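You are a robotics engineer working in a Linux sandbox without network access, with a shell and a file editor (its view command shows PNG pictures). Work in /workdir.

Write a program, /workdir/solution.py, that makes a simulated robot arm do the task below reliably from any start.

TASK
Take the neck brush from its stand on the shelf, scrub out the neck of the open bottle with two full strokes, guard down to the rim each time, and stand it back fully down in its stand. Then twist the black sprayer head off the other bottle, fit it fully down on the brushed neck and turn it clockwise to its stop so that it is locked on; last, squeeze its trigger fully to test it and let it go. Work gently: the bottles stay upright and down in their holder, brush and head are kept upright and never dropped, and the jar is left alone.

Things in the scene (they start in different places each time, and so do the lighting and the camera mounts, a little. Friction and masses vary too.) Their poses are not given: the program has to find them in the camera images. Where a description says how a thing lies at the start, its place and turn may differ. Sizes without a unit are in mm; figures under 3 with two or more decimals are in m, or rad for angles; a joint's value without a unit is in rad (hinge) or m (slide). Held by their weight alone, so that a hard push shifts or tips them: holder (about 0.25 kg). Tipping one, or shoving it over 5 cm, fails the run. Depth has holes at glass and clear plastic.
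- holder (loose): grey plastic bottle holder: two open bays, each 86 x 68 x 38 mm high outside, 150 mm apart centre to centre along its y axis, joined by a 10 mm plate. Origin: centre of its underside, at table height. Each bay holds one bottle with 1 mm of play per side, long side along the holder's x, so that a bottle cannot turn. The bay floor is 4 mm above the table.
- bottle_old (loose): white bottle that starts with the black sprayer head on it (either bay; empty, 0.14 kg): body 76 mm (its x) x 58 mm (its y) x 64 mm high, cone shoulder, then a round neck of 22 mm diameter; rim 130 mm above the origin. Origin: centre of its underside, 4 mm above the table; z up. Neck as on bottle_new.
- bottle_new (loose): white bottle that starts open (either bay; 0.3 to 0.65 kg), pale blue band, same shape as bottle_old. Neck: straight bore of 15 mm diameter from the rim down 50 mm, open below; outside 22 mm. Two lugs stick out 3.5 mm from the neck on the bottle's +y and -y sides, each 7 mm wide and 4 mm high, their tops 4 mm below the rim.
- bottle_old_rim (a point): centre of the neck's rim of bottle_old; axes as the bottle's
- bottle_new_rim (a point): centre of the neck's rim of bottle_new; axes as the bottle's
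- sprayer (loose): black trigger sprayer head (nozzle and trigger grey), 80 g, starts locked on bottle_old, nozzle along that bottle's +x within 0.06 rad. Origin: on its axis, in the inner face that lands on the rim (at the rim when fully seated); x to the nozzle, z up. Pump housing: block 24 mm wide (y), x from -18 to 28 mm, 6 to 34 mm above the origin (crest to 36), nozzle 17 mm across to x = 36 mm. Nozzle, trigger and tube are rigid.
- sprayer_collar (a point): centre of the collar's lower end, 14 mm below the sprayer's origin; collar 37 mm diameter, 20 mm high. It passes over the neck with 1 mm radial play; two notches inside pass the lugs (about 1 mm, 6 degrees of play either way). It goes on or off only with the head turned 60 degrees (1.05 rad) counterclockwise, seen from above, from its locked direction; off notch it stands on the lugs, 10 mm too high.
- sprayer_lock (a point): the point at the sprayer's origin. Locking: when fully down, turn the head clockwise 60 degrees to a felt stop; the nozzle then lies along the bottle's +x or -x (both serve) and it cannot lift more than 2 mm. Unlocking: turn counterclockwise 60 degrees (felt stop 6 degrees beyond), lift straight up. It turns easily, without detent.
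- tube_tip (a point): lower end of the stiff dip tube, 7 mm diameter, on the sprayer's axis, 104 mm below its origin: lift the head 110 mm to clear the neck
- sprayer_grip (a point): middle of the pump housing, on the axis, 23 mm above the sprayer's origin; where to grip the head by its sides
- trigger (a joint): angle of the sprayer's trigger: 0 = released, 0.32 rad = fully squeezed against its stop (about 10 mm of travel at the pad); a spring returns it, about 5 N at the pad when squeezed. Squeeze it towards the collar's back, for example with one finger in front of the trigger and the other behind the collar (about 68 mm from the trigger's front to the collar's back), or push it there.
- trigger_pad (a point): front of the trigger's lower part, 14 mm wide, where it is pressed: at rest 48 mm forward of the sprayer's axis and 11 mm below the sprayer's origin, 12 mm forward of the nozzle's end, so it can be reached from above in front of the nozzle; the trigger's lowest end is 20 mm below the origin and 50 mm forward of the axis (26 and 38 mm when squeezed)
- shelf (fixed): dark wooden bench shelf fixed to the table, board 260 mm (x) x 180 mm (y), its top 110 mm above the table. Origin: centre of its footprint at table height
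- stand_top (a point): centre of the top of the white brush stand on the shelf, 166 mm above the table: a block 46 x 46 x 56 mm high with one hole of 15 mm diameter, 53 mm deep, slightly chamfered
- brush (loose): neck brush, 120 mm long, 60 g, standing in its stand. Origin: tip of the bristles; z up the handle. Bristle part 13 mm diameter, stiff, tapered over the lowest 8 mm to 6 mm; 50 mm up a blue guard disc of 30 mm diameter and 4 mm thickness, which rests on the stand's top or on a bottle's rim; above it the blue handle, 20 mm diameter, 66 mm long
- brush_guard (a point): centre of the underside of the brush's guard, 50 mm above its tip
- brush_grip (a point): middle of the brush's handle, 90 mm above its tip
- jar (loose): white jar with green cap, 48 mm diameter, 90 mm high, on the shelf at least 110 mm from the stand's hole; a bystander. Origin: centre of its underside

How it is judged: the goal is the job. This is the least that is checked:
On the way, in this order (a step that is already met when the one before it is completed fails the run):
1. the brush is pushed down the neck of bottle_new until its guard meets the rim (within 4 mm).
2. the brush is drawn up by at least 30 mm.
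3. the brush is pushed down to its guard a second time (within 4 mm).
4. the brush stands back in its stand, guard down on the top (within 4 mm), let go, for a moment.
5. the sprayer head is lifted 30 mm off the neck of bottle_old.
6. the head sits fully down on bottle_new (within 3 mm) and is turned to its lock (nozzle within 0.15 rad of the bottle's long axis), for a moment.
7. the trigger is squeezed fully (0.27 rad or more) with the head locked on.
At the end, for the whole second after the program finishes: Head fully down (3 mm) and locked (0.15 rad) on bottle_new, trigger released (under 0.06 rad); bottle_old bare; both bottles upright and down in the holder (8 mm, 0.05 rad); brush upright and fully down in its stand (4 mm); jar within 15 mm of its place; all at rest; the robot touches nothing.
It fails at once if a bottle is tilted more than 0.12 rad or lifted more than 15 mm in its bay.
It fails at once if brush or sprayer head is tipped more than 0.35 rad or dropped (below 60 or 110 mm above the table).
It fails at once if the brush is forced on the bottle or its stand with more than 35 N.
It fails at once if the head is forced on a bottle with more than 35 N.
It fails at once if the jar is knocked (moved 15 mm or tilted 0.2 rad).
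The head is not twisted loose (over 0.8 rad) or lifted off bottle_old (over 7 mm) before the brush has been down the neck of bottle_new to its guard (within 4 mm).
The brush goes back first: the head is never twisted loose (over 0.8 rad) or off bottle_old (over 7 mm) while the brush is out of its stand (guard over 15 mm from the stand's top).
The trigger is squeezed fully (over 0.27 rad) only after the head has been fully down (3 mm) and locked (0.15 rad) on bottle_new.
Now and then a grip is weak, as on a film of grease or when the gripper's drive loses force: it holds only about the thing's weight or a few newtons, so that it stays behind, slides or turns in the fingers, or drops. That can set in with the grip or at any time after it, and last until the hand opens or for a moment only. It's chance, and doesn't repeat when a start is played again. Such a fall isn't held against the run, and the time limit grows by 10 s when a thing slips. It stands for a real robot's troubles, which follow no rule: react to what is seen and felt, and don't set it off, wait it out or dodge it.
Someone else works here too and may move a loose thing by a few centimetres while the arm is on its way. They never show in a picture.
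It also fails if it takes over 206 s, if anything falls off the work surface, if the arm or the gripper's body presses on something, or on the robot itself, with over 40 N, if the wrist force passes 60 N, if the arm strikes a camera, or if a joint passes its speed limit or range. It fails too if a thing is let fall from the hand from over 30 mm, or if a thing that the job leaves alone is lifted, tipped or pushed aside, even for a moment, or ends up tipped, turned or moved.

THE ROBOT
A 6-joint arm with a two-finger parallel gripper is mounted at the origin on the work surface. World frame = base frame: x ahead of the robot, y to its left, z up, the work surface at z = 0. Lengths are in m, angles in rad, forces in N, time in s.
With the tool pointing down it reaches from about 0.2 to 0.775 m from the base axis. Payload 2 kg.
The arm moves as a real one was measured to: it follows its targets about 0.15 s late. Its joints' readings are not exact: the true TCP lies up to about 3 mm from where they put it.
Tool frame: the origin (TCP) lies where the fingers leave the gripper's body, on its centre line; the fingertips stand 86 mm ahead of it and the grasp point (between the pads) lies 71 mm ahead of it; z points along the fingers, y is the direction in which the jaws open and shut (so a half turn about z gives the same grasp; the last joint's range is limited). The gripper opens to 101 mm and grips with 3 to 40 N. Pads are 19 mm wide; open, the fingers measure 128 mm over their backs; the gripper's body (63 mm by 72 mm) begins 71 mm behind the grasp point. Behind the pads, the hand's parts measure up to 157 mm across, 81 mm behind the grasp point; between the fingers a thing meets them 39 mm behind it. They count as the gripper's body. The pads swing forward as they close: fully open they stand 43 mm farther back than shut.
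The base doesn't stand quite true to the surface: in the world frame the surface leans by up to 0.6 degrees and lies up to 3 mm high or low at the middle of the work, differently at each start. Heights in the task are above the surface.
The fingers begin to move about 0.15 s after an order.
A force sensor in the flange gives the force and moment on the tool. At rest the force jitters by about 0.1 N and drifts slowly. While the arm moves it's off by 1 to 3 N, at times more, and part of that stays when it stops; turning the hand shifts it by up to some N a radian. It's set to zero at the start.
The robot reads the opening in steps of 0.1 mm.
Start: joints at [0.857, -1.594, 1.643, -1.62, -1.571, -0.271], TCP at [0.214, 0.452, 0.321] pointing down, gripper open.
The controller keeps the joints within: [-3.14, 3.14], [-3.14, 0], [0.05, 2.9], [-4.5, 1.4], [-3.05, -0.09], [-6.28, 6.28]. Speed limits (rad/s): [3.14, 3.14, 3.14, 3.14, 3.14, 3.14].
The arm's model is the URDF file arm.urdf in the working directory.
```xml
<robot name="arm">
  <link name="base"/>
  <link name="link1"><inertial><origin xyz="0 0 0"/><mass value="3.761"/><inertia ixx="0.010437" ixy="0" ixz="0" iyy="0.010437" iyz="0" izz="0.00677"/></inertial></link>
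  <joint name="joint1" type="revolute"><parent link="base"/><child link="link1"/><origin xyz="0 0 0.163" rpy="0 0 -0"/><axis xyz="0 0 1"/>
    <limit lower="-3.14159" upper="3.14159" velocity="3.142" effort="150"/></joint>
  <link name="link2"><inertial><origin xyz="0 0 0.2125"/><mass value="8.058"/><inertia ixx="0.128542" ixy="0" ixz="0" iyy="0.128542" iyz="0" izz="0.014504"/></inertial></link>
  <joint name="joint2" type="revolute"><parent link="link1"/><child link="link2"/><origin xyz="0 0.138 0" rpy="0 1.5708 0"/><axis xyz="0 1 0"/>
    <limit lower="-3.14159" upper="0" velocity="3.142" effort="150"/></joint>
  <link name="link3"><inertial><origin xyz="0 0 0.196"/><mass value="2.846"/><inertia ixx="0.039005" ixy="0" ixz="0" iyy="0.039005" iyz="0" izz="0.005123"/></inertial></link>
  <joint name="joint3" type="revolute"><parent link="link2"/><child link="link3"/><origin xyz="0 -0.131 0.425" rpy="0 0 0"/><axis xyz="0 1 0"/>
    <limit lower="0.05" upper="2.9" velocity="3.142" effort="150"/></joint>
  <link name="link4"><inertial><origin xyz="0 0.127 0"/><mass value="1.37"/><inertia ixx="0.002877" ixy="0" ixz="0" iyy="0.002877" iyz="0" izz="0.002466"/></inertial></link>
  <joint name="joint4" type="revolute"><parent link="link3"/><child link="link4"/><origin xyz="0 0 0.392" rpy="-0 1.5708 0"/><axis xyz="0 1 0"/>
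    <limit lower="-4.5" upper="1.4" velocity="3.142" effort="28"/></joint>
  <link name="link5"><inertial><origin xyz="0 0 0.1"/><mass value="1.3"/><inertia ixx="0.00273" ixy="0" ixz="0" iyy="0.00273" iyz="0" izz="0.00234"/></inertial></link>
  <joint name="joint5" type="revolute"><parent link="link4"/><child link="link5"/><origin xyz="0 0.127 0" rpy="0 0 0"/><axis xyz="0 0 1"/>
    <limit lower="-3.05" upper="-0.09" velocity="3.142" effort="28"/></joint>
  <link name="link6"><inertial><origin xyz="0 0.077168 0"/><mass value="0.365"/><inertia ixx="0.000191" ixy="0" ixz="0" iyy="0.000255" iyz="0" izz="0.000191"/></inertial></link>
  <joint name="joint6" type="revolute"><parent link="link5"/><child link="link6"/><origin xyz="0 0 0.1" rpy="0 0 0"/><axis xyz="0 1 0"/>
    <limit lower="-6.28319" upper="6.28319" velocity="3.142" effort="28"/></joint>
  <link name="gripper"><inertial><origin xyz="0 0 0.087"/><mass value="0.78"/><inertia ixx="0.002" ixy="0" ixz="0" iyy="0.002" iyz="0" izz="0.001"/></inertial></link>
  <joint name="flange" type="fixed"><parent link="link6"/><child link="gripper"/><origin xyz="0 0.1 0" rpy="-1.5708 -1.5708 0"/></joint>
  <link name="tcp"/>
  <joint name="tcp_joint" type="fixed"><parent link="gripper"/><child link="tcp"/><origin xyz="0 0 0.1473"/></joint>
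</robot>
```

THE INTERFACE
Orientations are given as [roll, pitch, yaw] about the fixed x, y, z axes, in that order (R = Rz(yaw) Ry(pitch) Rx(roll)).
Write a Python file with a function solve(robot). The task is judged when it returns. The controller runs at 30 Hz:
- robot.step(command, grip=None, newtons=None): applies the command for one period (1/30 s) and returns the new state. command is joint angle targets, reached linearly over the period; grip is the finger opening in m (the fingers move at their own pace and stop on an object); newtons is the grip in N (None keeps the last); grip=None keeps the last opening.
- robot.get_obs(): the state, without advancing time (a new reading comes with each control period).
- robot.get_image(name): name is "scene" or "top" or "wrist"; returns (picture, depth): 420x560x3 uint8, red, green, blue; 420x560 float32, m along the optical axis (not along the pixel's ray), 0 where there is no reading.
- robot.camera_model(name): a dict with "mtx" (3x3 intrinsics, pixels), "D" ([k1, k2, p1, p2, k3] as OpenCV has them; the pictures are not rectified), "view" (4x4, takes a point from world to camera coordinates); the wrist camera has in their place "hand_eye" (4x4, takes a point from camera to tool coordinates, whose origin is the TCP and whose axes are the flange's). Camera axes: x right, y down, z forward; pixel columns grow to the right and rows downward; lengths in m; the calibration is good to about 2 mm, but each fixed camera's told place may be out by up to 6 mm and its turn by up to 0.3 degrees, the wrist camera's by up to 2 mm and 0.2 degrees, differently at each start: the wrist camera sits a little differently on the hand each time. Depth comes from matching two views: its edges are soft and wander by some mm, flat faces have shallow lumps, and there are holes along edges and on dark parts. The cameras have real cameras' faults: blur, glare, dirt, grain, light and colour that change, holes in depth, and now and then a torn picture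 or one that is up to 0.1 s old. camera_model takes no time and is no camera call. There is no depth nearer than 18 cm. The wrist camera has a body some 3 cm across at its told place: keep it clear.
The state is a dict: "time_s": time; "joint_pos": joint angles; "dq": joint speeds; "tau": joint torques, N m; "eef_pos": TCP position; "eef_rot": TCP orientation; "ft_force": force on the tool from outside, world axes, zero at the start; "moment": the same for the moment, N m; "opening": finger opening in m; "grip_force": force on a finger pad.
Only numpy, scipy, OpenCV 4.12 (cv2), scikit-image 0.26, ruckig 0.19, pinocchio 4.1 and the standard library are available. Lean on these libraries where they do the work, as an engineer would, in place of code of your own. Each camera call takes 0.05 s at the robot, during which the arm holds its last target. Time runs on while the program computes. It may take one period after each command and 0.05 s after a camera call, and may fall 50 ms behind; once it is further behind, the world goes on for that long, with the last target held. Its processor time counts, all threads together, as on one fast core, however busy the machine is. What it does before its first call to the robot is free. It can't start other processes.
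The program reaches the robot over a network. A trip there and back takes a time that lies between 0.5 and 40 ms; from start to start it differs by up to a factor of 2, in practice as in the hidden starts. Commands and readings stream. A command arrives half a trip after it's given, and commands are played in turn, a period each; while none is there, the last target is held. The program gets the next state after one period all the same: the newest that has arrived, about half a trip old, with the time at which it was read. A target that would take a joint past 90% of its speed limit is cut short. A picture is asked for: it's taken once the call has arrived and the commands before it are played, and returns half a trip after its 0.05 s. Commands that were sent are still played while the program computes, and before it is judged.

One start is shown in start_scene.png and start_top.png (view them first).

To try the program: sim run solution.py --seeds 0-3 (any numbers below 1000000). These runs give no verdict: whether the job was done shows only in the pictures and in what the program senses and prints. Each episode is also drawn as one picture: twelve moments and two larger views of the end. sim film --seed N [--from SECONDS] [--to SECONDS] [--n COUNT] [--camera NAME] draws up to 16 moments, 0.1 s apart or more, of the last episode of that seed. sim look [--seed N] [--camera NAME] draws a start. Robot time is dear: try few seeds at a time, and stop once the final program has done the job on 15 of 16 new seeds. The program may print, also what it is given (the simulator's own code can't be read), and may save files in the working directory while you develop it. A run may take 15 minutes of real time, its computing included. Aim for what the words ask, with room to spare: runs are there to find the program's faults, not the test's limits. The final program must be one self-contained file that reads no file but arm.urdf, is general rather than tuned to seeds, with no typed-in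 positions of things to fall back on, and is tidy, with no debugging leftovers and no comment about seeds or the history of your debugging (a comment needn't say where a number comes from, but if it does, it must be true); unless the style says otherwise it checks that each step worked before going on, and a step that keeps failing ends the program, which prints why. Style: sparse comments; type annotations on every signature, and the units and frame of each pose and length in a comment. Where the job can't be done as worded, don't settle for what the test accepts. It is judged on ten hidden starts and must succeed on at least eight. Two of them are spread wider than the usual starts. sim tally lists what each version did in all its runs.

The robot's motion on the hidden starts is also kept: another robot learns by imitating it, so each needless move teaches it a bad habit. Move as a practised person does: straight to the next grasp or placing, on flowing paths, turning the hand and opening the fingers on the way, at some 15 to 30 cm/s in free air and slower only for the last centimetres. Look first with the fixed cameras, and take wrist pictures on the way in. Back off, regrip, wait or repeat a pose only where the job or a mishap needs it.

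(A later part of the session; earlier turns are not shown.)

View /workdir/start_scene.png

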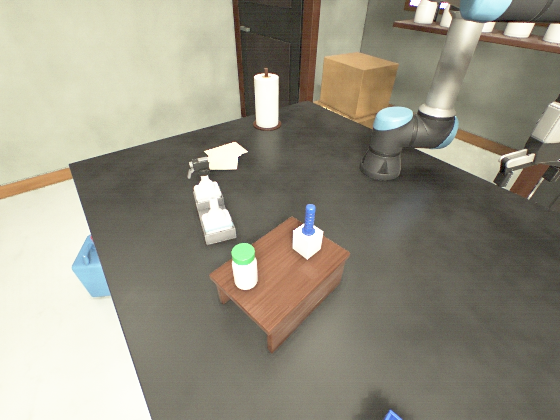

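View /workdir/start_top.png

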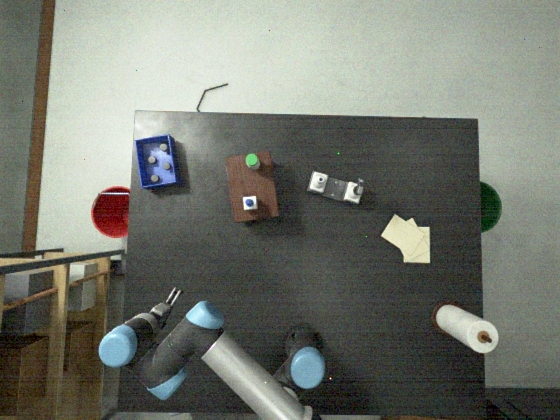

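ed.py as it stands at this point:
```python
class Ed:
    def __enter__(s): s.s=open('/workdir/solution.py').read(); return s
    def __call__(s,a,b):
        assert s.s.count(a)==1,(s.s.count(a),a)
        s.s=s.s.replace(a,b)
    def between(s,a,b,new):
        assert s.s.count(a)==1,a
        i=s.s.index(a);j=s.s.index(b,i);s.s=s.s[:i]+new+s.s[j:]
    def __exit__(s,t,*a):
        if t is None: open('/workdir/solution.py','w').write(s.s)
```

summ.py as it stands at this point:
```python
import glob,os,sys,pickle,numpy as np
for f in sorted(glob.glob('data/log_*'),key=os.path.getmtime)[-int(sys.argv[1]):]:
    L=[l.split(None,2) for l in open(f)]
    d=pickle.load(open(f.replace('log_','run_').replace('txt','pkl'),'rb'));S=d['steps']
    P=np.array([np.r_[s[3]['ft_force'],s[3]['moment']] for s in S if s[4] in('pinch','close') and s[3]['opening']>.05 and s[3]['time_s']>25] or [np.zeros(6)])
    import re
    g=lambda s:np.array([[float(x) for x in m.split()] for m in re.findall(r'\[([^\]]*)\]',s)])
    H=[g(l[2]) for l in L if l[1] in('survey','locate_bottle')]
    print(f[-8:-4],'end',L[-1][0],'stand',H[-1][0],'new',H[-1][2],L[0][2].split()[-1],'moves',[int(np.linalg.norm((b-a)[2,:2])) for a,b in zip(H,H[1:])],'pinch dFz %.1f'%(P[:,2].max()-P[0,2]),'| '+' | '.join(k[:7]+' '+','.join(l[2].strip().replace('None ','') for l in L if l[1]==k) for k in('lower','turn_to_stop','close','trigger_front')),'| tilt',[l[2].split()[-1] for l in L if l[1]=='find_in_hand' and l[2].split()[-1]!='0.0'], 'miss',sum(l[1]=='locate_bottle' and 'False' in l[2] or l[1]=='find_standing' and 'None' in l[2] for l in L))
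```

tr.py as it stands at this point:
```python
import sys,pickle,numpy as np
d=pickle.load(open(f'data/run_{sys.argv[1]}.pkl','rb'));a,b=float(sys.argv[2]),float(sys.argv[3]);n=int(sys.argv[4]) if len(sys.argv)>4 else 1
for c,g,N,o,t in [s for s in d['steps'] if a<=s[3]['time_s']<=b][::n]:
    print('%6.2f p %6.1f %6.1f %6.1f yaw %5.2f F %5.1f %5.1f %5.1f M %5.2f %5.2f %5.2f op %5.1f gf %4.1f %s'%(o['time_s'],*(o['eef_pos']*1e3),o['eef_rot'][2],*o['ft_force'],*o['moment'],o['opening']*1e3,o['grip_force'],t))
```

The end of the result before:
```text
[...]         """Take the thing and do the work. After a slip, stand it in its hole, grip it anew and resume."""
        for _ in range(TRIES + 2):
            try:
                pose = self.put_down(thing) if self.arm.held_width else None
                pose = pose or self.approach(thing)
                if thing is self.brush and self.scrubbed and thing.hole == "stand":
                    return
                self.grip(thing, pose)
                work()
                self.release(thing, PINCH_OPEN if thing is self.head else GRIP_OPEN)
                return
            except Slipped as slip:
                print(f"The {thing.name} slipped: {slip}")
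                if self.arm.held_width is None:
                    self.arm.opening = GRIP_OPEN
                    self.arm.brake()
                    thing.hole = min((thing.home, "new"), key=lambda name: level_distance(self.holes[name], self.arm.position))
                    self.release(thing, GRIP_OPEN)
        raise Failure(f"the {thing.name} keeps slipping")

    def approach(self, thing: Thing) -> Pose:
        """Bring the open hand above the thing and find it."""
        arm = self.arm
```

```bash
cd /workdir; python3 - <<'E'
from ed import Ed
with Ed() as R:
    R('''Units are m, rad, N and s. Poses are in the world frame unless a comment says otherwise.
''','''Units are m, rad, N and s. Poses and points are in the world frame unless a comment says otherwise;
a "height" is measured from the table's surface, a "z" in the world frame.
''')
    R('''def wrap(angle: float, period: float = 2 * np.pi) -> float:
    return (angle + period / 2) % period - period / 2''','''def wrap(angle: float) -> float:
    return (angle + np.pi) % (2 * np.pi) - np.pi''')
    R('''def level_distance(a: Array, b: Array) -> float:
''','''def level_distance(a: Array, b: Array) -> float:
    """Between two points in the world's xy plane, m."""
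''')
    R('''    shut = 0.059
''','''    shut = 0.059  # sine of the links' angle when shut
''')
    R('''CREEP = 0.007
''','''CREEP = 0.007

TURN_RATE = 1.5  # rad/s
''')
    R('np.array([limit, limit, 1.5, 0.8])','np.array([limit, limit, TURN_RATE, TURN_RATE / 2])')
    R('NOTCH_TURN + extra, 1.5)','NOTCH_TURN + extra, TURN_RATE)')
    R('self.lock - 0.015, 1.5, rate)','self.lock - 0.015, TURN_RATE, rate)')
    R('''within `radius` of a vertical axis and between two heights above the table."""''','''within `radius` of `centre`'s vertical and between two heights (m, world)."""''')
    R('''def fit_table(points: Array) -> Array:
''','''def fit_table(points: Array) -> Array:
    """a, b and c of the table's plane z = a x + b y + c (m, world)."""
''')
    R('''def gaps(points: Array, shape: Shape, pose: Pose) -> Array:
''','''def gaps(points: Array, shape: Shape, pose: Pose) -> Array:
    """Signed distances (m) of world points from a shape at `pose`."""
''')
    R('"""The points of the fullest cluster, as seen from above."""','"""The points of the fullest cluster of `radius` (m), as seen from above."""')
    R('"""Top of the stand, by the blue handle that rises from it."""','"""Top of the stand (m, world), by the blue handle that rises from it."""')
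    R('''    """Match bottle bodies, `offset` (m) to either side of a point, to a height map within `reach` of `centre`."""
''','''    """Pose at rim height that has a bottle's body `offset` to either side, within `reach` of `centre` (m, world)."""
''')
    R('''def rims_of(holder: Pose) -> list[Array]:
''','''def rims_of(holder: Pose) -> list[Array]:
    """Both rims (m, world), from the pose midway between them."""
''')
    R('"""Centre of a bottle\'s rim, from its shoulder and, if nothing stands in it, its neck."""','"""Centre of a bottle\'s rim (m, world), from its shoulder and, if it is `bare`, its neck."""')
    R('on the neck at `rim`, however','on the neck at `rim` (m, world), however')
    R('''speed: float = FREE) -> None:
''','''speed: float = FREE) -> None:
        """Set the anchor off for `xy` (m, world) and the hand for `heading` and `pitch` (rad)."""
''')
    R('''    def aim_z(self, z: float, speed: float, end_speed: float = 0.0) -> None:
''','''    def aim_z(self, z: float, speed: float, end_speed: float = 0.0) -> None:
        """Set the anchor off for `z` (m, world), to arrive at `end_speed` (m/s)."""
''')
    R('''"""Arc to `goal`: straight up as far as z = `leave`, across at z = `cruise` or higher, then down."""''','''"""Arc to `goal`: straight up to z = `leave`, across at z = `cruise` or higher, then down (m, world)."""''')
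    R('''"""Go down to `z`, but halt on a touch or a change in the grip; returns whether something is touched."""''','''"""Go down to `z` (m, world), but halt on a touch (True) or a change in the grip."""''')
    R('''"""Lower the held thing to `z` or until it touches (True), looking at it anew whenever its grip changes."""''','''"""Lower the held thing to `z` (m, world) or until it touches (True); look again if its grip changes."""''')
    R('''"""Take the thing to another hole, `twist` (rad) from the lock's direction, and put its tip in."""''','''"""Take the thing to a hole, turned `twist` (rad) from the lock's direction, and put its tip in.

        `leave` and `cruise` are z of its origin on the way (m, world), as in Arm.travel.
        """''')
    R('''"""Draw the thing `height` (m) up its hole, bound for z = `onward` if that is higher, and see that it came."""''','''"""Draw the thing `rise` up its hole, bound for z = `onward` if higher (m, world), and see that it came."""''')
    R('def lift(self, thing: Thing, height: float,','def lift(self, thing: Thing, rise: float,')
    R('self.holes[thing.hole][2] + height\n','self.holes[thing.hole][2] + rise\n')
    R('''        height = thing.top + HOVER + FINGERTIP - pad_setback(GRIP_OPEN)  # m, TCP above the hole
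''','''        above = UP * (thing.top + HOVER + FINGERTIP - pad_setback(GRIP_OPEN))  # m, world: hole to TCP
''')
    R('self.holes[thing.hole] + UP * height,','self.holes[thing.hole] + above,')
    R('''                    self.arm.opening = GRIP_OPEN
                    self.arm.brake()
                    thing.hole = min((thing.home, "new"), key=lambda name: level_distance(self.holes[name], self.arm.position))
                    self.release(thing, GRIP_OPEN)
        raise Failure(f"the {thing.name} keeps slipping")
''','''                    self.stop_empty_handed(thing)
        raise Failure(f"the {thing.name} keeps slipping")

    def stop_empty_handed(self, thing: Thing) -> None:
        """Stop and open the hand; the lost thing is to be looked for in the nearer of its holes."""
        arm = self.arm
        arm.opening = GRIP_OPEN
        arm.brake()
        thing.hole = min((thing.home, "new"), key=lambda name: level_distance(self.holes[name], arm.position))
        self.release(thing, GRIP_OPEN)
''')
    R('''        """Squeeze the trigger and let it go; the hand moves so that one finger stays at the collar's back."""''','''        """Squeeze the trigger, fingertips `depth` (m) below the head's origin, and let it go.

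        The hand moves as it closes, so that one finger stays at the collar's back and the bottle is not pushed.
        """''')
    R('''        on_stop = abs(arm.close(PINCH_FORCE) - squeezed) < 0.0014 and arm.state["grip_force"] > 0.7 * PINCH_FORCE
''','''        arm.close(PINCH_FORCE)
        firm = arm.wait(0.3, lambda: arm.state["grip_force"] > 0.7 * PINCH_FORCE)
        on_stop = firm and abs(arm.state["opening"] - squeezed) < 0.0014
''')
    R('''            if self.scrubbed:
                return self.move_brush("stand")
''','''            if self.scrubbed:
                self.move_brush("stand")
                return
''')
    R('''        for _ in range(TRIES):
            if self.scrubbed:''','''        for _ in range(TRIES + 1):
            if self.scrubbed:''')
    R('''    def scrub(self) -> None:
''','''    def scrub(self) -> None:
        """The first stroke is the brush's way into the neck, the second follows a partial draw."""
''')
    R('''        centre, heading = self.holes["new"], self.lock + NOTCH_TURN
''','''        centre, heading = self.holes["new"], self.lock + NOTCH_TURN
        # Tried in turn when it stands on the rim (m, world) or on the lugs (rad).
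''')
    R('''        self.clear_z = 0.0  # m, TCP z above''','''        self.clear_z = 0.0  # m, world: TCP z above''')
    R('''            leave = rim[2] + head.tip + 0.015
''','''            leave = rim[2] + head.tip + 0.015  # m, world
''')
    R('+ brush.tip  # m, clears the jar','+ brush.tip  # m, world: clears the jar')
    R('''    def run(self, until: Callable[[], bool] | None = None) -> bool:
        """Move on until the condition holds (True) or the targets are reached (False)."""
        while not (until and until()):
            if self.level.done and self.vertical.done:
                return False
            self.tick()
        return True
''','''    def run(self, until: Callable[[], bool] | None = None) -> None:
        """Move on until the targets are reached or the condition holds."""
        while not (self.level.done and self.vertical.done) and not (until and until()):
            self.tick()
''')
E
awk 'length>120' solution.py; sim run dev.py --seeds 30-35 | grep -v drawn; python3 summ.py 6; cat $(ls -t data/log_* | head -6) | awk '$2=="ag"{k=$3; if(!(k in m)||$4<m[k])m[k]=$4; if(!(k in n)||$5<n[k])n[k]=$5; c[k]++} END{for(k in m)print k,c[k],"min agree",m[k],"min n",n[k]}'
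```

```text
seed 30: ran (35.04 s, 0.21 s of it while the program computed)
  peaks (forces smoothed over 0.04 s; joint_speed as a share of its limit): {'wrist_N': 10.6, 'joint_speed': 0.62}
  printed:
    Done: neck scrubbed, head locked on the new bottle, trigger tested.
    saved 8480
seed 31: ran (34.38 s, 0.12 s of it while the program computed)
  peaks (forces smoothed over 0.04 s; joint_speed as a share of its limit): {'wrist_N': 9.14, 'joint_speed': 0.6}
  printed:
    Done: neck scrubbed, head locked on the new bottle, trigger tested.
    saved 5385
seed 32: ran (33.8 s, 0.42 s of it while the program computed)
  peaks (forces smoothed over 0.04 s; joint_speed as a share of its limit): {'wrist_N': 10.2, 'joint_speed': 0.58}
  printed:
    Done: neck scrubbed, head locked on the new bottle, trigger tested.
    saved 2488
seed 33: ran (35.03 s, 0.31 s of it while the program computed)
  peaks (forces smoothed over 0.04 s; joint_speed as a share of its limit): {'wrist_N': 8.72, 'joint_speed': 0.6}
  printed:
    Done: neck scrubbed, head locked on the new bottle, trigger tested.
    saved 1492
seed 34: ran (36.32 s, 0.5 s of it while the program computed)
  peaks (forces smoothed over 0.04 s; joint_speed as a share of its limit): {'wrist_N': 10.67, 'joint_speed': 0.6}
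  printed:
    Done: neck scrubbed, head locked on the new bottle, trigger tested.
    saved 0008
seed 35: ran (37.38 s, 0.18 s of it while the program computed)
  peaks (forces smoothed over 0.04 s; joint_speed as a share of its limit): {'wrist_N': 10.69, 'joint_speed': 0.56}
  printed:
    Done: neck scrubbed, head locked on the new bottle, trigger tested.
    saved 1299
6 run
2488 end 32.31 stand [530.4 212.  168.4] new [540.3 -10.5 137. ] -0.131 moves [8, 0, 0, 0, 0] pinch dFz 6.6 | lower -0.0,0.0,0.0,0.1 | turn_to -0.096 Mz 0.09 | close 19.4,23.5,55.3 | trigger 37.1,46.5 | tilt ['9.8', '5.8', '-2.7'] miss 0
8480 end 33.57 stand [520.7 287.6 163.3] new [452.4 -92.5 133.6] 0.000 moves [1, 1, 1, 1, 1] pinch dFz 4.3 | lower -0.1,-0.1,0.1,0.1 | turn_to -0.092 Mz 0.07 | close 19.5,23.7,54.8 | trigger 36.6,46.3 | tilt ['1.2', '-1.2', '-10.5'] miss 0
5385 end 32.94 stand [546.9 276.5 168.8] new [548.3 -44.3 135.9] 0.000 moves [6, 1, 0, 0, 0] pinch dFz 8.7 | lower -0.2,-0.2,-0.1,-0.3 | turn_to -0.077 Mz 0.09 | close 19.5,23.5,55.9 | trigger 37.1,46.3 | tilt ['-3.6', '-3.0', '-2.5'] miss 0
1492 end 33.54 stand [540.5 368.5 165.9] new [ 591.1 -105.2  135.3] -0.131 moves [1, 1, 1, 0, 0] pinch dFz 7.7 | lower -0.3,-0.2,-0.1,-0.3 | turn_to -0.087 Mz 0.09 | close 19.5,23.5,55.0 | trigger 36.6,45.4 | tilt ['15.6', '9.2', '17.6'] miss 0
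0008 end 34.83 stand [539.6 336.6 164.6] new [ 436.9 -163.1  132.6] 0.131 moves [8, 0, 0, 0, 0] pinch dFz 7.3 | lower -0.2,-0.2,-0.0,-0.1 | turn_to -0.132 Mz 0.10 | close 19.4,23.8,55.1 | trigger 36.8,46.2 | tilt ['15.7', '16.9', '7.8'] miss 0
1299 end 35.93 stand [381.7 334.3 167.3] new [435.7  46.6 134.9] 0.262 moves [3, 2, 1, 1, 0, 0] pinch dFz 6.1 | lower -0.9,-0.8,-0.1,0.3 | turn_to -0.062 Mz 0.10 | close 19.5,23.5,54.8,54.8 | trigger 36.4,36.1,45.7 | tilt ['14.1', '20.7', '6.6'] miss 0
find_held:head_shape 18 min agree 0.98 min n 343
find_bottle:body_shape 31 min agree 0.87 min n 454
find_neck:neck_shape 43 min agree 0.93 min n 534
find_brush:brush_shape 6 min agree 0.98 min n 564
find_head:head_shape 19 min agree 0.91 min n 601
find_held:brush_shape 30 min agree 0.95 min n 362
```

```bash
cd /workdir && cat data/log_1299.txt; python3 tr.py 1299 30 36 | head -150
```

```bash
cd /workdir && sed -n 1,560p solution.py
```

```bash
cd /workdir && sed -n 560,1100p solution.py
```

```text
0.00 survey None stand[382.5 331.6 166.0] old[477.4 -100.4 134.0] new[438.6 44.4 134.0] lock 0.262
2.53 ag find_brush:brush_shape 0.98 582
2.53 find_standing P[381.7 334.3 167.3] y0.262 p0.000 
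3.93 close 19.5 
3.93 grip None 
4.43 ag find_held:brush_shape 0.98 404
4.43 find_in_hand [-0.4 0.0 109.4] 0.0 
4.43 lift  
6.60 ag find_held:brush_shape 0.99 419
6.60 find_in_hand [-0.0 0.0 112.6] 14.1 
6.60 ag find_neck:neck_shape 0.98 584
6.60 ag find_bottle:body_shape 0.88 480
6.60 locate_bottle True stand[381.7 334.3 167.3] old[479.4 -96.1 134.7] new[437.2 47.8 134.7] lock 0.285
7.37 carry None 
8.43 lower -0.9 
9.07 ag find_held:brush_shape 1.00 417
9.07 find_in_hand [-0.2 -0.1 112.6] 0.0 
9.07 lift  
9.07 ag find_neck:neck_shape 0.99 573
10.23 lower -0.8 
10.73 ag find_held:brush_shape 0.99 413
10.73 find_in_hand [-0.2 -0.0 112.6] 0.0 
10.73 lift  
12.90 ag find_held:brush_shape 0.99 422
12.90 find_in_hand [-0.0 -0.1 112.9] 20.7 
13.70 carry None 
14.67 lower -0.1 
14.90 release None 
17.93 ag find_neck:neck_shape 0.98 534
17.93 ag find_bottle:body_shape 0.91 476
17.93 locate_bottle True stand[381.7 334.3 167.3] old[477.5 -96.9 133.1] new[435.0 46.9 133.1] lock 0.287
17.93 ag find_head:head_shape 0.95 606
17.93 find_head P[477.8 -97.3 133.0] y0.280 p0.000 
17.93 find_standing P[477.5 -96.9 133.0] y0.280 p0.000 
19.17 close 23.5 
19.17 grip None 
20.70 ag find_held:head_shape 0.98 452
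20.70 find_in_hand [4.5 0.2 95.6] 0.0 
20.70 lift  
20.70 ag find_neck:neck_shape 0.96 673
21.37 ag find_held:head_shape 0.99 497
21.37 find_in_hand [4.6 0.2 95.7] 0.0 
21.37 lift  
22.80 ag find_held:head_shape 0.98 346
22.80 find_in_hand [4.7 0.1 95.7] 6.6 
22.80 ag find_neck:neck_shape 0.93 583
22.80 ag find_bottle:body_shape 0.91 576
22.80 locate_bottle True stand[381.7 334.3 167.3] old[477.6 -96.0 133.8] new[436.3 48.2 133.8] lock 0.279
23.60 carry None 
25.87 lower 0.3 
27.53 turn_to_stop None -0.062 Mz 0.10
27.77 release None 
29.70 ag find_neck:neck_shape 0.99 590
29.70 ag find_bottle:body_shape 0.92 510
29.70 locate_bottle True stand[381.7 334.3 167.3] old[476.8 -98.1 134.6] new[436.4 46.4 134.6] lock 0.272
29.70 ag find_head:head_shape 0.94 649
29.70 find_head P[435.4 47.0 133.9] y0.275 p0.000 
29.70 find_standing P[436.4 46.4 133.9] y0.275 p0.000 
31.33 close 54.8 
31.63 trigger_front 36.4 
32.03 pinch False 
32.97 ag find_neck:neck_shape 0.99 602
32.97 ag find_bottle:body_shape 0.93 520
32.97 locate_bottle True stand[381.7 334.3 167.3] old[477.2 -97.9 135.1] new[435.9 46.3 135.1] lock 0.279
32.97 ag find_head:head_shape 0.91 647
32.97 find_head P[435.7 46.6 134.0] y0.302 p0.000 
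32.97 find_standing P[435.9 46.3 134.0] y0.302 p0.000 
34.60 close 54.8 
34.60 trigger_front 36.1 
35.00 pinch True 
35.93 ag find_neck:neck_shape 0.98 601
35.93 ag find_bottle:body_shape 0.95 512
35.93 locate_bottle True stand[381.7 334.3 167.3] old[476.1 -97.9 134.9] new[435.7 46.6 134.9] lock 0.273
35.93 ag find_head:head_shape 0.94 649
35.93 find_head P[434.8 46.2 134.0] y0.310 p0.000 
35.93 find_standing P[435.7 46.6 134.0] y0.310 p0.000 
35.93 trigger_front 45.7 
 30.00 p  451.9   52.0  267.2 yaw  1.85 F   0.2   0.3   0.7 M  0.04 -0.03 -0.02 op  84.0 gf  0.0 pinch
 30.03 p  452.4   51.9  265.6 yaw  1.85 F   0.5   0.9   1.1 M  0.08 -0.04 -0.02 op  84.0 gf  0.0 pinch
 30.07 p  453.0   51.7  263.6 yaw  1.85 F   0.8   0.7   1.2 M  0.04 -0.04  0.01 op  84.0 gf  0.0 pinch
 30.10 p  453.5   51.6  260.9 yaw  1.84 F   0.6   0.5   0.6 M  0.03 -0.05  0.00 op  84.0 gf  0.0 pinch
 30.13 p  453.8   51.5  257.6 yaw  1.84 F   0.8  -0.2   0.4 M -0.00 -0.07 -0.02 op  84.0 gf  0.0 pinch
 30.17 p  454.0   51.4  254.0 yaw  1.84 F   2.0   1.6   0.2 M  0.06 -0.07 -0.03 op  84.0 gf  0.0 pinch
 30.20 p  454.2   51.4  250.2 yaw  1.84 F   1.2   0.8  -0.1 M  0.04 -0.07 -0.02 op  84.0 gf  0.0 pinch
 30.23 p  454.3   51.3  246.1 yaw  1.84 F   1.1   1.7   0.2 M  0.04 -0.05 -0.01 op  84.0 gf  0.0 pinch
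 30.27 p  454.3   51.3  242.0 yaw  1.84 F   0.6   1.1   0.0 M  0.03 -0.04 -0.02 op  84.0 gf  0.0 pinch
 30.30 p  454.4   51.3  237.7 yaw  1.84 F   1.6   0.9   0.9 M  0.03 -0.05  0.00 op  84.0 gf  0.0 pinch
 30.33 p  454.4   51.3  233.5 yaw  1.84 F   1.1   1.1   0.6 M  0.03 -0.04 -0.02 op  84.0 gf  0.0 pinch
 30.37 p  454.4   51.3  229.2 yaw  1.84 F   1.2   1.2   0.6 M  0.04 -0.05 -0.01 op  84.0 gf  0.0 pinch
 30.40 p  454.4   51.3  224.9 yaw  1.84 F   1.3   0.7  -0.1 M  0.04 -0.06 -0.01 op  84.0 gf  0.0 pinch
 30.43 p  454.4   51.3  220.7 yaw  1.84 F   1.5   0.5  -0.4 M  0.02 -0.06 -0.02 op  84.0 gf  0.0 pinch
 30.47 p  454.4   51.3  216.5 yaw  1.84 F   0.6   1.5  -1.0 M  0.04 -0.04 -0.01 op  84.0 gf  0.0 pinch
 30.50 p  454.3   51.3  212.6 yaw  1.84 F   1.3   0.8  -0.4 M  0.04 -0.02  0.00 op  84.0 gf  0.0 pinch
 30.53 p  454.3   51.3  209.2 yaw  1.84 F   0.3   0.1  -0.4 M  0.04 -0.06 -0.01 op  84.0 gf  0.0 pinch
 30.57 p  454.2   51.3  206.4 yaw  1.84 F   0.7   1.0   0.1 M  0.07 -0.05 -0.00 op  84.0 gf  0.0 pinch
 30.60 p  454.2   51.3  204.1 yaw  1.84 F   1.4   1.3  -0.1 M  0.05 -0.05 -0.02 op  84.0 gf  0.0 pinch
 30.63 p  454.2   51.3  202.5 yaw  1.84 F   1.4   1.1  -0.3 M  0.04 -0.05 -0.02 op  84.0 gf  0.0 pinch
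 30.67 p  454.2   51.3  201.4 yaw  1.84 F   0.7   0.3  -0.4 M  0.02 -0.05 -0.02 op  84.0 gf  0.0 pinch
 30.70 p  454.2   51.3  200.7 yaw  1.84 F   0.7   0.1  -0.6 M  0.03 -0.04 -0.04 op  84.0 gf  0.0 pinch
 30.73 p  454.1   51.3  200.2 yaw  1.84 F   0.4  -0.2  -0.5 M  0.01 -0.04 -0.01 op  84.0 gf  0.0 pinch
 30.77 p  454.0   51.3  199.9 yaw  1.84 F   1.2  -0.3   0.0 M  0.04 -0.06 -0.00 op  84.0 gf  0.0 pinch
 30.80 p  453.6   51.2  199.7 yaw  1.84 F   1.4   0.6  -0.4 M  0.02 -0.10 -0.00 op  81.1 gf  0.0 pinch
 30.83 p  453.2   51.0  199.6 yaw  1.84 F   1.3   0.2  -0.4 M  0.02 -0.08 -0.02 op  76.9 gf  0.0 pinch
 30.87 p  452.5   50.8  199.5 yaw  1.84 F   1.3   0.3  -0.8 M  0.02 -0.06 -0.03 op  73.9 gf  0.0 pinch
 30.90 p  451.7   50.6  199.4 yaw  1.84 F   0.9   0.2  -0.9 M  0.04 -0.07 -0.02 op  72.3 gf  0.0 pinch
 30.93 p  450.9   50.4  199.4 yaw  1.84 F   1.3   0.6   0.3 M  0.04 -0.07 -0.00 op  70.5 gf  0.0 pinch
 30.97 p  450.0   50.1  199.4 yaw  1.84 F   1.4   0.0  -0.2 M  0.04 -0.05 -0.01 op  68.5 gf  0.0 pinch
 31.00 p  449.1   49.9  199.4 yaw  1.84 F   1.3   0.6   0.2 M  0.03 -0.07 -0.02 op  66.6 gf  0.0 pinch
 31.03 p  448.2   49.6  199.4 yaw  1.84 F   1.7   0.7   0.4 M  0.16 -0.25 -0.00 op  64.7 gf  0.5 pinch
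 31.07 p  447.5   49.5  199.5 yaw  1.84 F   2.5   1.0   1.3 M  0.19 -0.43 -0.01 op  62.7 gf  2.3 pinch
 31.10 p  446.9   49.2  199.6 yaw  1.84 F   1.0   0.9   2.7 M  0.11  0.12 -0.03 op  60.8 gf  3.4 close
 31.13 p  446.4   49.1  199.6 yaw  1.84 F   0.7  -0.1   4.3 M -0.06  0.32 -0.04 op  59.0 gf  4.4 close
 31.17 p  446.0   48.9  199.7 yaw  1.84 F  -0.2  -0.0   6.2 M -0.11  0.82 -0.01 op  57.4 gf  5.2 close
 31.20 p  445.8   48.9  199.6 yaw  1.84 F   1.4  -0.5   0.4 M -0.17  0.09 -0.01 op  56.3 gf  4.6 close
 31.23 p  445.6   48.8  199.5 yaw  1.84 F   1.6  -0.1  -0.0 M -0.14  0.02 -0.03 op  56.0 gf  5.5 close
 31.27 p  445.5   48.8  199.6 yaw  1.84 F   1.0  -0.2   1.9 M -0.21  0.23 -0.02 op  54.8 gf 13.2 close
 31.30 p  445.5   48.8  199.6 yaw  1.84 F   2.0  -0.2   1.1 M -0.13 -0.03 -0.01 op  54.8 gf 14.0 close
 31.33 p  445.5   48.8  199.6 yaw  1.84 F   2.2   0.0   0.9 M -0.12 -0.07 -0.02 op  54.8 gf 14.3 close
 31.37 p  445.4   48.8  199.5 yaw  1.84 F   2.1  -0.2   0.9 M -0.11 -0.11 -0.02 op  54.8 gf 14.4 pinch
 31.40 p  445.4   48.8  199.5 yaw  1.84 F   2.2  -0.0   1.1 M -0.09 -0.08 -0.01 op  54.8 gf 14.4 pinch
 31.43 p  445.4   48.8  199.5 yaw  1.84 F   1.9  -0.1   0.9 M -0.09 -0.10 -0.01 op  54.8 gf 14.4 pinch
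 31.47 p  445.4   48.8  199.5 yaw  1.84 F   2.0  -0.1   1.1 M -0.09 -0.10 -0.02 op  54.8 gf 14.4 pinch
 31.50 p  445.4   48.8  199.5 yaw  1.84 F   2.1   0.3   1.2 M -0.07 -0.11 -0.01 op  54.8 gf 14.4 pinch
 31.53 p  445.4   48.8  199.5 yaw  1.84 F   2.0   0.0   1.1 M -0.10 -0.12 -0.02 op  54.7 gf 14.4 pinch
 31.57 p  445.4   48.8  199.5 yaw  1.84 F   2.4   0.4   0.9 M -0.08 -0.11 -0.02 op  54.7 gf 14.4 pinch
 31.60 p  445.4   48.8  199.5 yaw  1.84 F   2.2   0.1   0.8 M -0.09 -0.12 -0.02 op  54.7 gf 14.4 pinch
 31.63 p  445.4   48.8  199.5 yaw  1.84 F   2.1   0.2   0.9 M -0.08 -0.11 -0.03 op  54.7 gf 14.4 pinch
 31.73 p  445.4   48.8  199.5 yaw  1.84 F   2.3  -0.0   0.7 M -0.11 -0.13 -0.02 op  54.7 gf 14.4 pinch
 31.77 p  445.4   48.8  199.5 yaw  1.84 F   2.3   0.2   0.9 M -0.06 -0.11 -0.02 op  54.7 gf 14.4 pinch
 31.80 p  445.4   48.8  199.5 yaw  1.84 F   2.4   0.0   0.9 M -0.08 -0.12 -0.03 op  54.7 gf 14.4 pinch
 31.83 p  445.4   48.8  199.5 yaw  1.84 F   2.2   0.1   0.8 M -0.09 -0.13 -0.03 op  54.7 gf 14.4 pinch
 31.87 p  445.4   48.8  199.5 yaw  1.84 F   2.3   0.2   0.7 M -0.09 -0.11 -0.02 op  54.7 gf 14.4 pinch
 31.90 p  445.4   48.8  199.4 yaw  1.84 F   3.8   1.6  -0.5 M  0.24 -0.59 -0.01 op  57.8 gf  2.2 pinch
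 31.93 p  445.4   48.9  199.4 yaw  1.84 F   3.0   1.1  -0.1 M  0.24 -0.51 -0.02 op  62.0 gf  0.7 pinch
 31.97 p  445.4   48.9  199.4 yaw  1.84 F   2.7   0.8   0.1 M  0.18 -0.40 -0.02 op  66.2 gf  0.5 pinch
 32.00 p  445.4   48.9  199.4 yaw  1.84 F   2.7   0.6   0.6 M  0.08 -0.22 -0.03 op  70.3 gf  0.1 pinch
 32.03 p  445.4   48.8  199.4 yaw  1.84 F   1.9   0.2   0.2 M  0.02 -0.06 -0.03 op  74.6 gf  0.0 pinch
 32.07 p  445.4   48.9  199.4 yaw  1.84 F   1.7   0.6   0.3 M  0.02 -0.07 -0.04 op  78.8 gf  0.0 
 32.10 p  445.4   48.9  199.4 yaw  1.84 F   1.9   0.8   0.7 M  0.03 -0.09 -0.03 op  82.8 gf  0.0 
 32.13 p  445.4   48.9  199.4 yaw  1.84 F   2.0   0.4   0.2 M  0.02 -0.09 -0.03 op  83.9 gf  0.0 
 32.17 p  445.3   48.8  199.4 yaw  1.84 F   2.0   0.6  -0.1 M  0.01 -0.09 -0.03 op  84.0 gf  0.0 
 32.20 p  445.3   48.8  199.7 yaw  1.84 F   1.7   0.5   0.2 M  0.04 -0.09 -0.05 op  84.0 gf  0.0 
 32.23 p  445.3   48.9  200.1 yaw  1.84 F   1.5   0.3  -0.4 M  0.02 -0.07 -0.04 op  84.0 gf  0.0 
 32.27 p  445.2   48.9  201.1 yaw  1.84 F   1.8   0.7  -0.6 M  0.03 -0.06 -0.03 op  84.0 gf  0.0 
 32.30 p  445.2   48.9  202.5 yaw  1.84 F   1.3   0.5  -1.2 M  0.01 -0.08 -0.03 op  84.0 gf  0.0 
 32.33 p  445.2   48.9  204.6 yaw  1.84 F   1.1   0.4  -0.9 M  0.03 -0.04 -0.01 op  84.0 gf  0.0 
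 32.37 p  445.2   48.9  207.6 yaw  1.84 F   0.7   0.2  -0.6 M  0.03 -0.04 -0.02 op  84.0 gf  0.0 
 32.40 p  445.3   48.9  211.3 yaw  1.84 F   0.3  -0.2  -1.2 M  0.02 -0.04 -0.00 op  84.0 gf  0.0 
 32.43 p  445.4   48.9  215.6 yaw  1.84 F   0.2   0.2  -0.1 M  0.01 -0.03  0.00 op  84.0 gf  0.0 
 32.47 p  445.6   48.9  220.7 yaw  1.84 F   0.2   0.7   1.1 M  0.02 -0.03 -0.01 op  84.0 gf  0.0 
 32.50 p  446.1   49.0  226.2 yaw  1.84 F   0.7   0.8  -0.1 M  0.01 -0.03 -0.00 op  84.0 gf  0.0 
 32.53 p  446.7   49.2  231.9 yaw  1.84 F   0.4   0.1  -0.3 M  0.01 -0.01  0.00 op  84.0 gf  0.0 
 32.57 p  447.5   49.4  237.8 yaw  1.84 F   1.6  -0.6   0.2 M  0.02 -0.04 -0.02 op  84.0 gf  0.0 
 32.60 p  448.4   49.6  243.5 yaw  1.84 F   1.9   0.2  -0.0 M  0.03 -0.05 -0.03 op  84.0 gf  0.0 
 32.63 p  449.2   49.8  248.8 yaw  1.84 F   0.4   0.5  -0.5 M  0.04 -0.06 -0.02 op  84.0 gf  0.0 
 32.67 p  449.8   49.9  253.6 yaw  1.84 F   0.3   0.6   0.1 M  0.03 -0.07 -0.01 op  84.0 gf  0.0 
 32.70 p  450.3   50.1  257.8 yaw  1.84 F   1.1   0.7   0.9 M  0.04 -0.05 -0.01 op  84.0 gf  0.0 
 32.73 p  450.6   50.2  261.2 yaw  1.84 F   1.0  -0.4   0.5 M -0.01 -0.06 -0.01 op  84.0 gf  0.0 
 32.77 p  450.8   50.2  263.8 yaw  1.84 F   0.5   0.5   0.6 M  0.01 -0.05  0.00 op  84.0 gf  0.0 
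 32.80 p  450.9   50.3  265.8 yaw  1.84 F   1.2   1.5  -0.3 M  0.04 -0.06 -0.02 op  84.0 gf  0.0 
 32.83 p  450.9   50.3  267.1 yaw  1.84 F   0.6   0.0  -1.2 M  0.00 -0.05 -0.03 op  84.0 gf  0.0 
 32.87 p  450.9   50.4  268.0 yaw  1.84 F   1.0   0.6  -1.0 M  0.01 -0.03 -0.02 op  84.0 gf  0.0 
 32.90 p  450.9   50.4  268.6 yaw  1.84 F   0.7   0.4  -0.7 M  0.01 -0.02 -0.01 op  84.0 gf  0.0 
 32.93 p  450.9   50.4  268.9 yaw  1.84 F   0.5   0.7  -0.6 M  0.02 -0.03  0.01 op  84.0 gf  0.0 
 32.97 p  450.9   50.4  269.2 yaw  1.84 F   0.7   0.5  -0.8 M  0.03 -0.02  0.02 op  84.0 gf  0.0 
 33.07 p  450.9   50.4  269.5 yaw  1.84 F   0.5   0.3  -0.6 M -0.00 -0.03  0.00 op  84.0 gf  0.0 pinch
 33.10 p  450.9   50.4  269.5 yaw  1.84 F   0.6   0.4  -0.6 M -0.00 -0.04  0.01 op  84.0 gf  0.0 pinch
 33.13 p  450.9   50.4  269.5 yaw  1.84 F   0.4   0.6  -0.8 M  0.01 -0.01 -0.01 op  84.0 gf  0.0 pinch
 33.17 p  451.0   50.4  269.5 yaw  1.84 F   0.4   0.6  -0.9 M  0.01 -0.00  0.01 op  84.0 gf  0.0 pinch
 33.20 p  451.2   50.4  269.3 yaw  1.84 F   0.4   0.7  -0.3 M  0.01 -0.00 -0.01 op  84.0 gf  0.0 pinch
 33.23 p  451.5   50.6  268.8 yaw  1.84 F  -0.2   0.3  -0.3 M  0.00  0.02 -0.01 op  84.0 gf  0.0 pinch
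 33.27 p  451.9   50.8  267.9 yaw  1.85 F   0.1   0.5   0.1 M  0.05 -0.02 -0.02 op  84.0 gf  0.0 pinch
 33.30 p  452.4   50.9  266.3 yaw  1.85 F   0.4   1.1  -0.1 M  0.05 -0.02 -0.00 op  84.0 gf  0.0 pinch
 33.33 p  452.8   51.1  264.3 yaw  1.85 F   1.9   1.3   1.3 M  0.05 -0.06 -0.01 op  84.0 gf  0.0 pinch
 33.37 p  453.2   51.1  261.7 yaw  1.85 F   1.8   1.0   1.2 M  0.04 -0.03 -0.00 op  84.0 gf  0.0 pinch
 33.40 p  453.5   51.2  258.5 yaw  1.85 F   1.5   1.2   1.3 M  0.05 -0.07 -0.02 op  84.0 gf  0.0 pinch
 33.43 p  453.6   51.3  254.8 yaw  1.85 F   1.4   0.8   1.7 M  0.06 -0.07 -0.02 op  84.0 gf  0.0 pinch
 33.47 p  453.7   51.4  251.0 yaw  1.85 F   1.3   0.7   2.1 M  0.05 -0.06 -0.02 op  84.0 gf  0.0 pinch
 33.50 p  453.8   51.3  246.9 yaw  1.85 F   0.7  -0.4   0.9 M  0.02 -0.05 -0.01 op  84.0 gf  0.0 pinch
 33.53 p  453.8   51.4  242.8 yaw  1.85 F   0.2  -0.1   1.0 M  0.03 -0.08 -0.00 op  84.0 gf  0.0 pinch
 33.57 p  453.8   51.4  238.5 yaw  1.85 F   0.5   0.4   1.0 M  0.06 -0.05 -0.01 op  84.0 gf  0.0 pinch
 33.60 p  453.8   51.4  234.3 yaw  1.85 F   1.3   0.7  -0.1 M  0.04 -0.04 -0.03 op  84.0 gf  0.0 pinch
 33.63 p  453.9   51.4  230.0 yaw  1.85 F   1.4   0.2   0.5 M  0.03 -0.06 -0.01 op  84.0 gf  0.0 pinch
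 33.67 p  453.9   51.4  225.7 yaw  1.85 F   1.5   0.4  -0.2 M  0.04 -0.06 -0.01 op  84.0 gf  0.0 pinch
 33.70 p  453.8   51.4  221.4 yaw  1.85 F   0.2  -0.1   0.2 M  0.04 -0.03 -0.00 op  84.0 gf  0.0 pinch
 33.73 p  453.8   51.4  217.3 yaw  1.85 F   0.7  -0.6  -0.3 M  0.03 -0.05 -0.00 op  84.0 gf  0.0 pinch
 33.77 p  453.8   51.4  213.4 yaw  1.85 F   1.5  -0.3   0.4 M  0.01 -0.07 -0.01 op  84.0 gf  0.0 pinch
 33.80 p  453.7   51.4  209.9 yaw  1.85 F   1.6   1.1  -0.2 M  0.06 -0.04  0.01 op  84.0 gf  0.0 pinch
 33.83 p  453.7   51.4  206.9 yaw  1.85 F   1.3   1.0  -0.8 M  0.06 -0.06  0.01 op  84.0 gf  0.0 pinch
 33.87 p  453.6   51.4  204.6 yaw  1.85 F   1.2   0.5   0.1 M  0.07 -0.04 -0.01 op  84.0 gf  0.0 pinch
 33.90 p  453.6   51.4  202.9 yaw  1.85 F   1.0   0.5   0.0 M  0.03 -0.05 -0.01 op  84.0 gf  0.0 pinch
 33.93 p  453.6   51.4  201.7 yaw  1.85 F   0.5   0.4   0.8 M  0.04 -0.05 -0.02 op  84.0 gf  0.0 pinch
 33.97 p  453.7   51.4  201.0 yaw  1.85 F   0.9   0.8  -0.1 M  0.05 -0.05 -0.00 op  84.0 gf  0.0 pinch
 34.00 p  453.6   51.4  200.4 yaw  1.85 F   0.5   0.5   0.0 M  0.03 -0.04 -0.02 op  84.0 gf  0.0 pinch
 34.03 p  453.4   51.3  200.1 yaw  1.85 F   0.9   0.7  -0.2 M  0.05 -0.07 -0.02 op  84.0 gf  0.0 pinch
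 34.07 p  453.1   51.2  199.9 yaw  1.85 F   1.2   0.8   0.1 M  0.04 -0.11  0.01 op  81.1 gf  0.0 pinch
 34.10 p  452.6   51.1  199.8 yaw  1.85 F   1.8   0.5  -0.4 M  0.04 -0.10 -0.03 op  76.9 gf  0.0 pinch
 34.13 p  451.9   50.9  199.6 yaw  1.85 F   1.4   0.5  -0.3 M  0.04 -0.07 -0.01 op  73.9 gf  0.0 pinch
 34.17 p  451.2   50.7  199.6 yaw  1.85 F   1.2   0.9  -0.1 M  0.03 -0.07 -0.01 op  72.3 gf  0.0 pinch
 34.20 p  450.3   50.4  199.6 yaw  1.85 F   1.4   0.9  -0.4 M  0.05 -0.06 -0.02 op  70.5 gf  0.0 pinch
 34.23 p  449.4   50.2  199.6 yaw  1.85 F   1.3   0.6   0.3 M  0.05 -0.06 -0.01 op  68.5 gf  0.0 pinch
 34.27 p  448.5   50.0  199.5 yaw  1.85 F   1.2   0.2  -0.1 M  0.04 -0.06 -0.03 op  66.6 gf  0.0 pinch
 34.30 p  447.7   49.7  199.6 yaw  1.85 F   2.4   1.4  -0.2 M  0.19 -0.35 -0.01 op  64.5 gf  0.6 pinch
 34.33 p  447.0   49.5  199.6 yaw  1.85 F   2.5   1.4   0.3 M  0.22 -0.42  0.00 op  62.7 gf  2.2 pinch
 34.37 p  446.3   49.3  199.7 yaw  1.85 F   0.4   1.5   3.3 M  0.18  0.22 -0.03 op  60.8 gf  3.9 close
 34.40 p  445.8   49.1  199.8 yaw  1.85 F   0.8   0.7   4.0 M -0.04  0.36 -0.01 op  59.0 gf  5.5 close
 34.43 p  445.5   49.0  199.8 yaw  1.85 F   0.3   0.2   4.2 M -0.17  0.49 -0.02 op  57.4 gf  5.5 close
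 34.47 p  445.3   48.9  199.8 yaw  1.85 F   0.4   0.1   2.6 M -0.19  0.35 -0.01 op  56.3 gf  5.6 close
 34.50 p  445.1   48.8  199.8 yaw  1.85 F   0.9   0.2   2.0 M -0.12  0.10 -0.01 op  55.9 gf  5.2 close
 34.53 p  445.0   48.8  199.8 yaw  1.85 F  -0.9   0.2   4.7 M -0.18  0.69 -0.01 op  54.8 gf 16.1 close
 34.57 p  445.0   48.8  199.8 yaw  1.85 F   0.6   0.1   4.1 M -0.14  0.29 -0.00 op  54.8 gf 16.2 close
 34.60 p  445.0   48.8  199.8 yaw  1.85 F   1.0   0.5   4.0 M -0.13  0.24 -0.02 op  54.8 gf 16.2 close
 34.70 p  445.0   48.8  199.8 yaw  1.85 F   1.5   0.3   4.2 M -0.10  0.15 -0.02 op  54.8 gf 16.2 pinch
 34.73 p  444.9   48.8  199.8 yaw  1.85 F   1.1   0.4   4.2 M -0.12  0.15 -0.00 op  54.8 gf 16.2 pinch
 34.77 p  445.0   48.8  199.8 yaw  1.85 F   1.0   0.3   4.1 M -0.11  0.16 -0.01 op  54.8 gf 16.2 pinch
 34.80 p  445.0   48.8  199.8 yaw  1.85 F   0.9   0.2   4.1 M -0.11  0.15 -0.02 op  54.8 gf 16.2 pinch
 34.83 p  445.0   48.8  199.8 yaw  1.85 F   1.4   0.7   4.2 M -0.10  0.13 -0.01 op  54.8 gf 16.2 pinch
 34.87 p  444.9   48.9  199.7 yaw  1.85 F   1.9   0.5  -1.1 M  0.06 -0.31  0.00 op  58.0 gf  2.8 pinch
 34.90 p  444.9   48.9  199.6 yaw  1.85 F   2.3   0.9   0.1 M  0.25 -0.46  0.01 op  62.0 gf  0.7 pinch
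 34.93 p  444.9   48.9  199.6 yaw  1.85 F   2.5   1.1   0.3 M  0.20 -0.37  0.00 op  66.3 gf  0.6 pinch
 34.97 p  444.9   48.9  199.6 yaw  1.85 F   1.6   0.9   0.2 M  0.00 -0.06 -0.03 op  70.5 gf  0.0 pinch
 35.00 p  444.8   48.9  199.5 yaw  1.85 F   1.4   0.4  -0.2 M  0.01 -0.04 -0.02 op  74.6 gf  0.0 pinch
 35.03 p  444.8   48.9  199.6 yaw  1.85 F   1.4   0.6  -0.2 M  0.03 -0.04 -0.02 op  78.8 gf  0.0 
 35.07 p  444.8   48.9  199.6 yaw  1.85 F   1.2   0.4   0.4 M  0.04 -0.04 -0.04 op  82.8 gf  0.0 
 35.10 p  444.8   48.9  199.6 yaw  1.85 F   1.4   0.5  -0.1 M  0.03 -0.04 -0.01 op  83.9 gf  0.0 
 35.13 p  444.8   48.9  199.6 yaw  1.85 F   0.9   0.8  -0.4 M  0.04 -0.06 -0.03 op  84.0 gf  0.0 
 35.17 p  444.8   48.9  199.8 yaw  1.85 F   1.4   0.5  -0.5 M  0.04 -0.06 -0.03 op  84.0 gf  0.0 
Exception ignored on flushing sys.stdout:
BrokenPipeError: [Errno 32] Broken pipe
```

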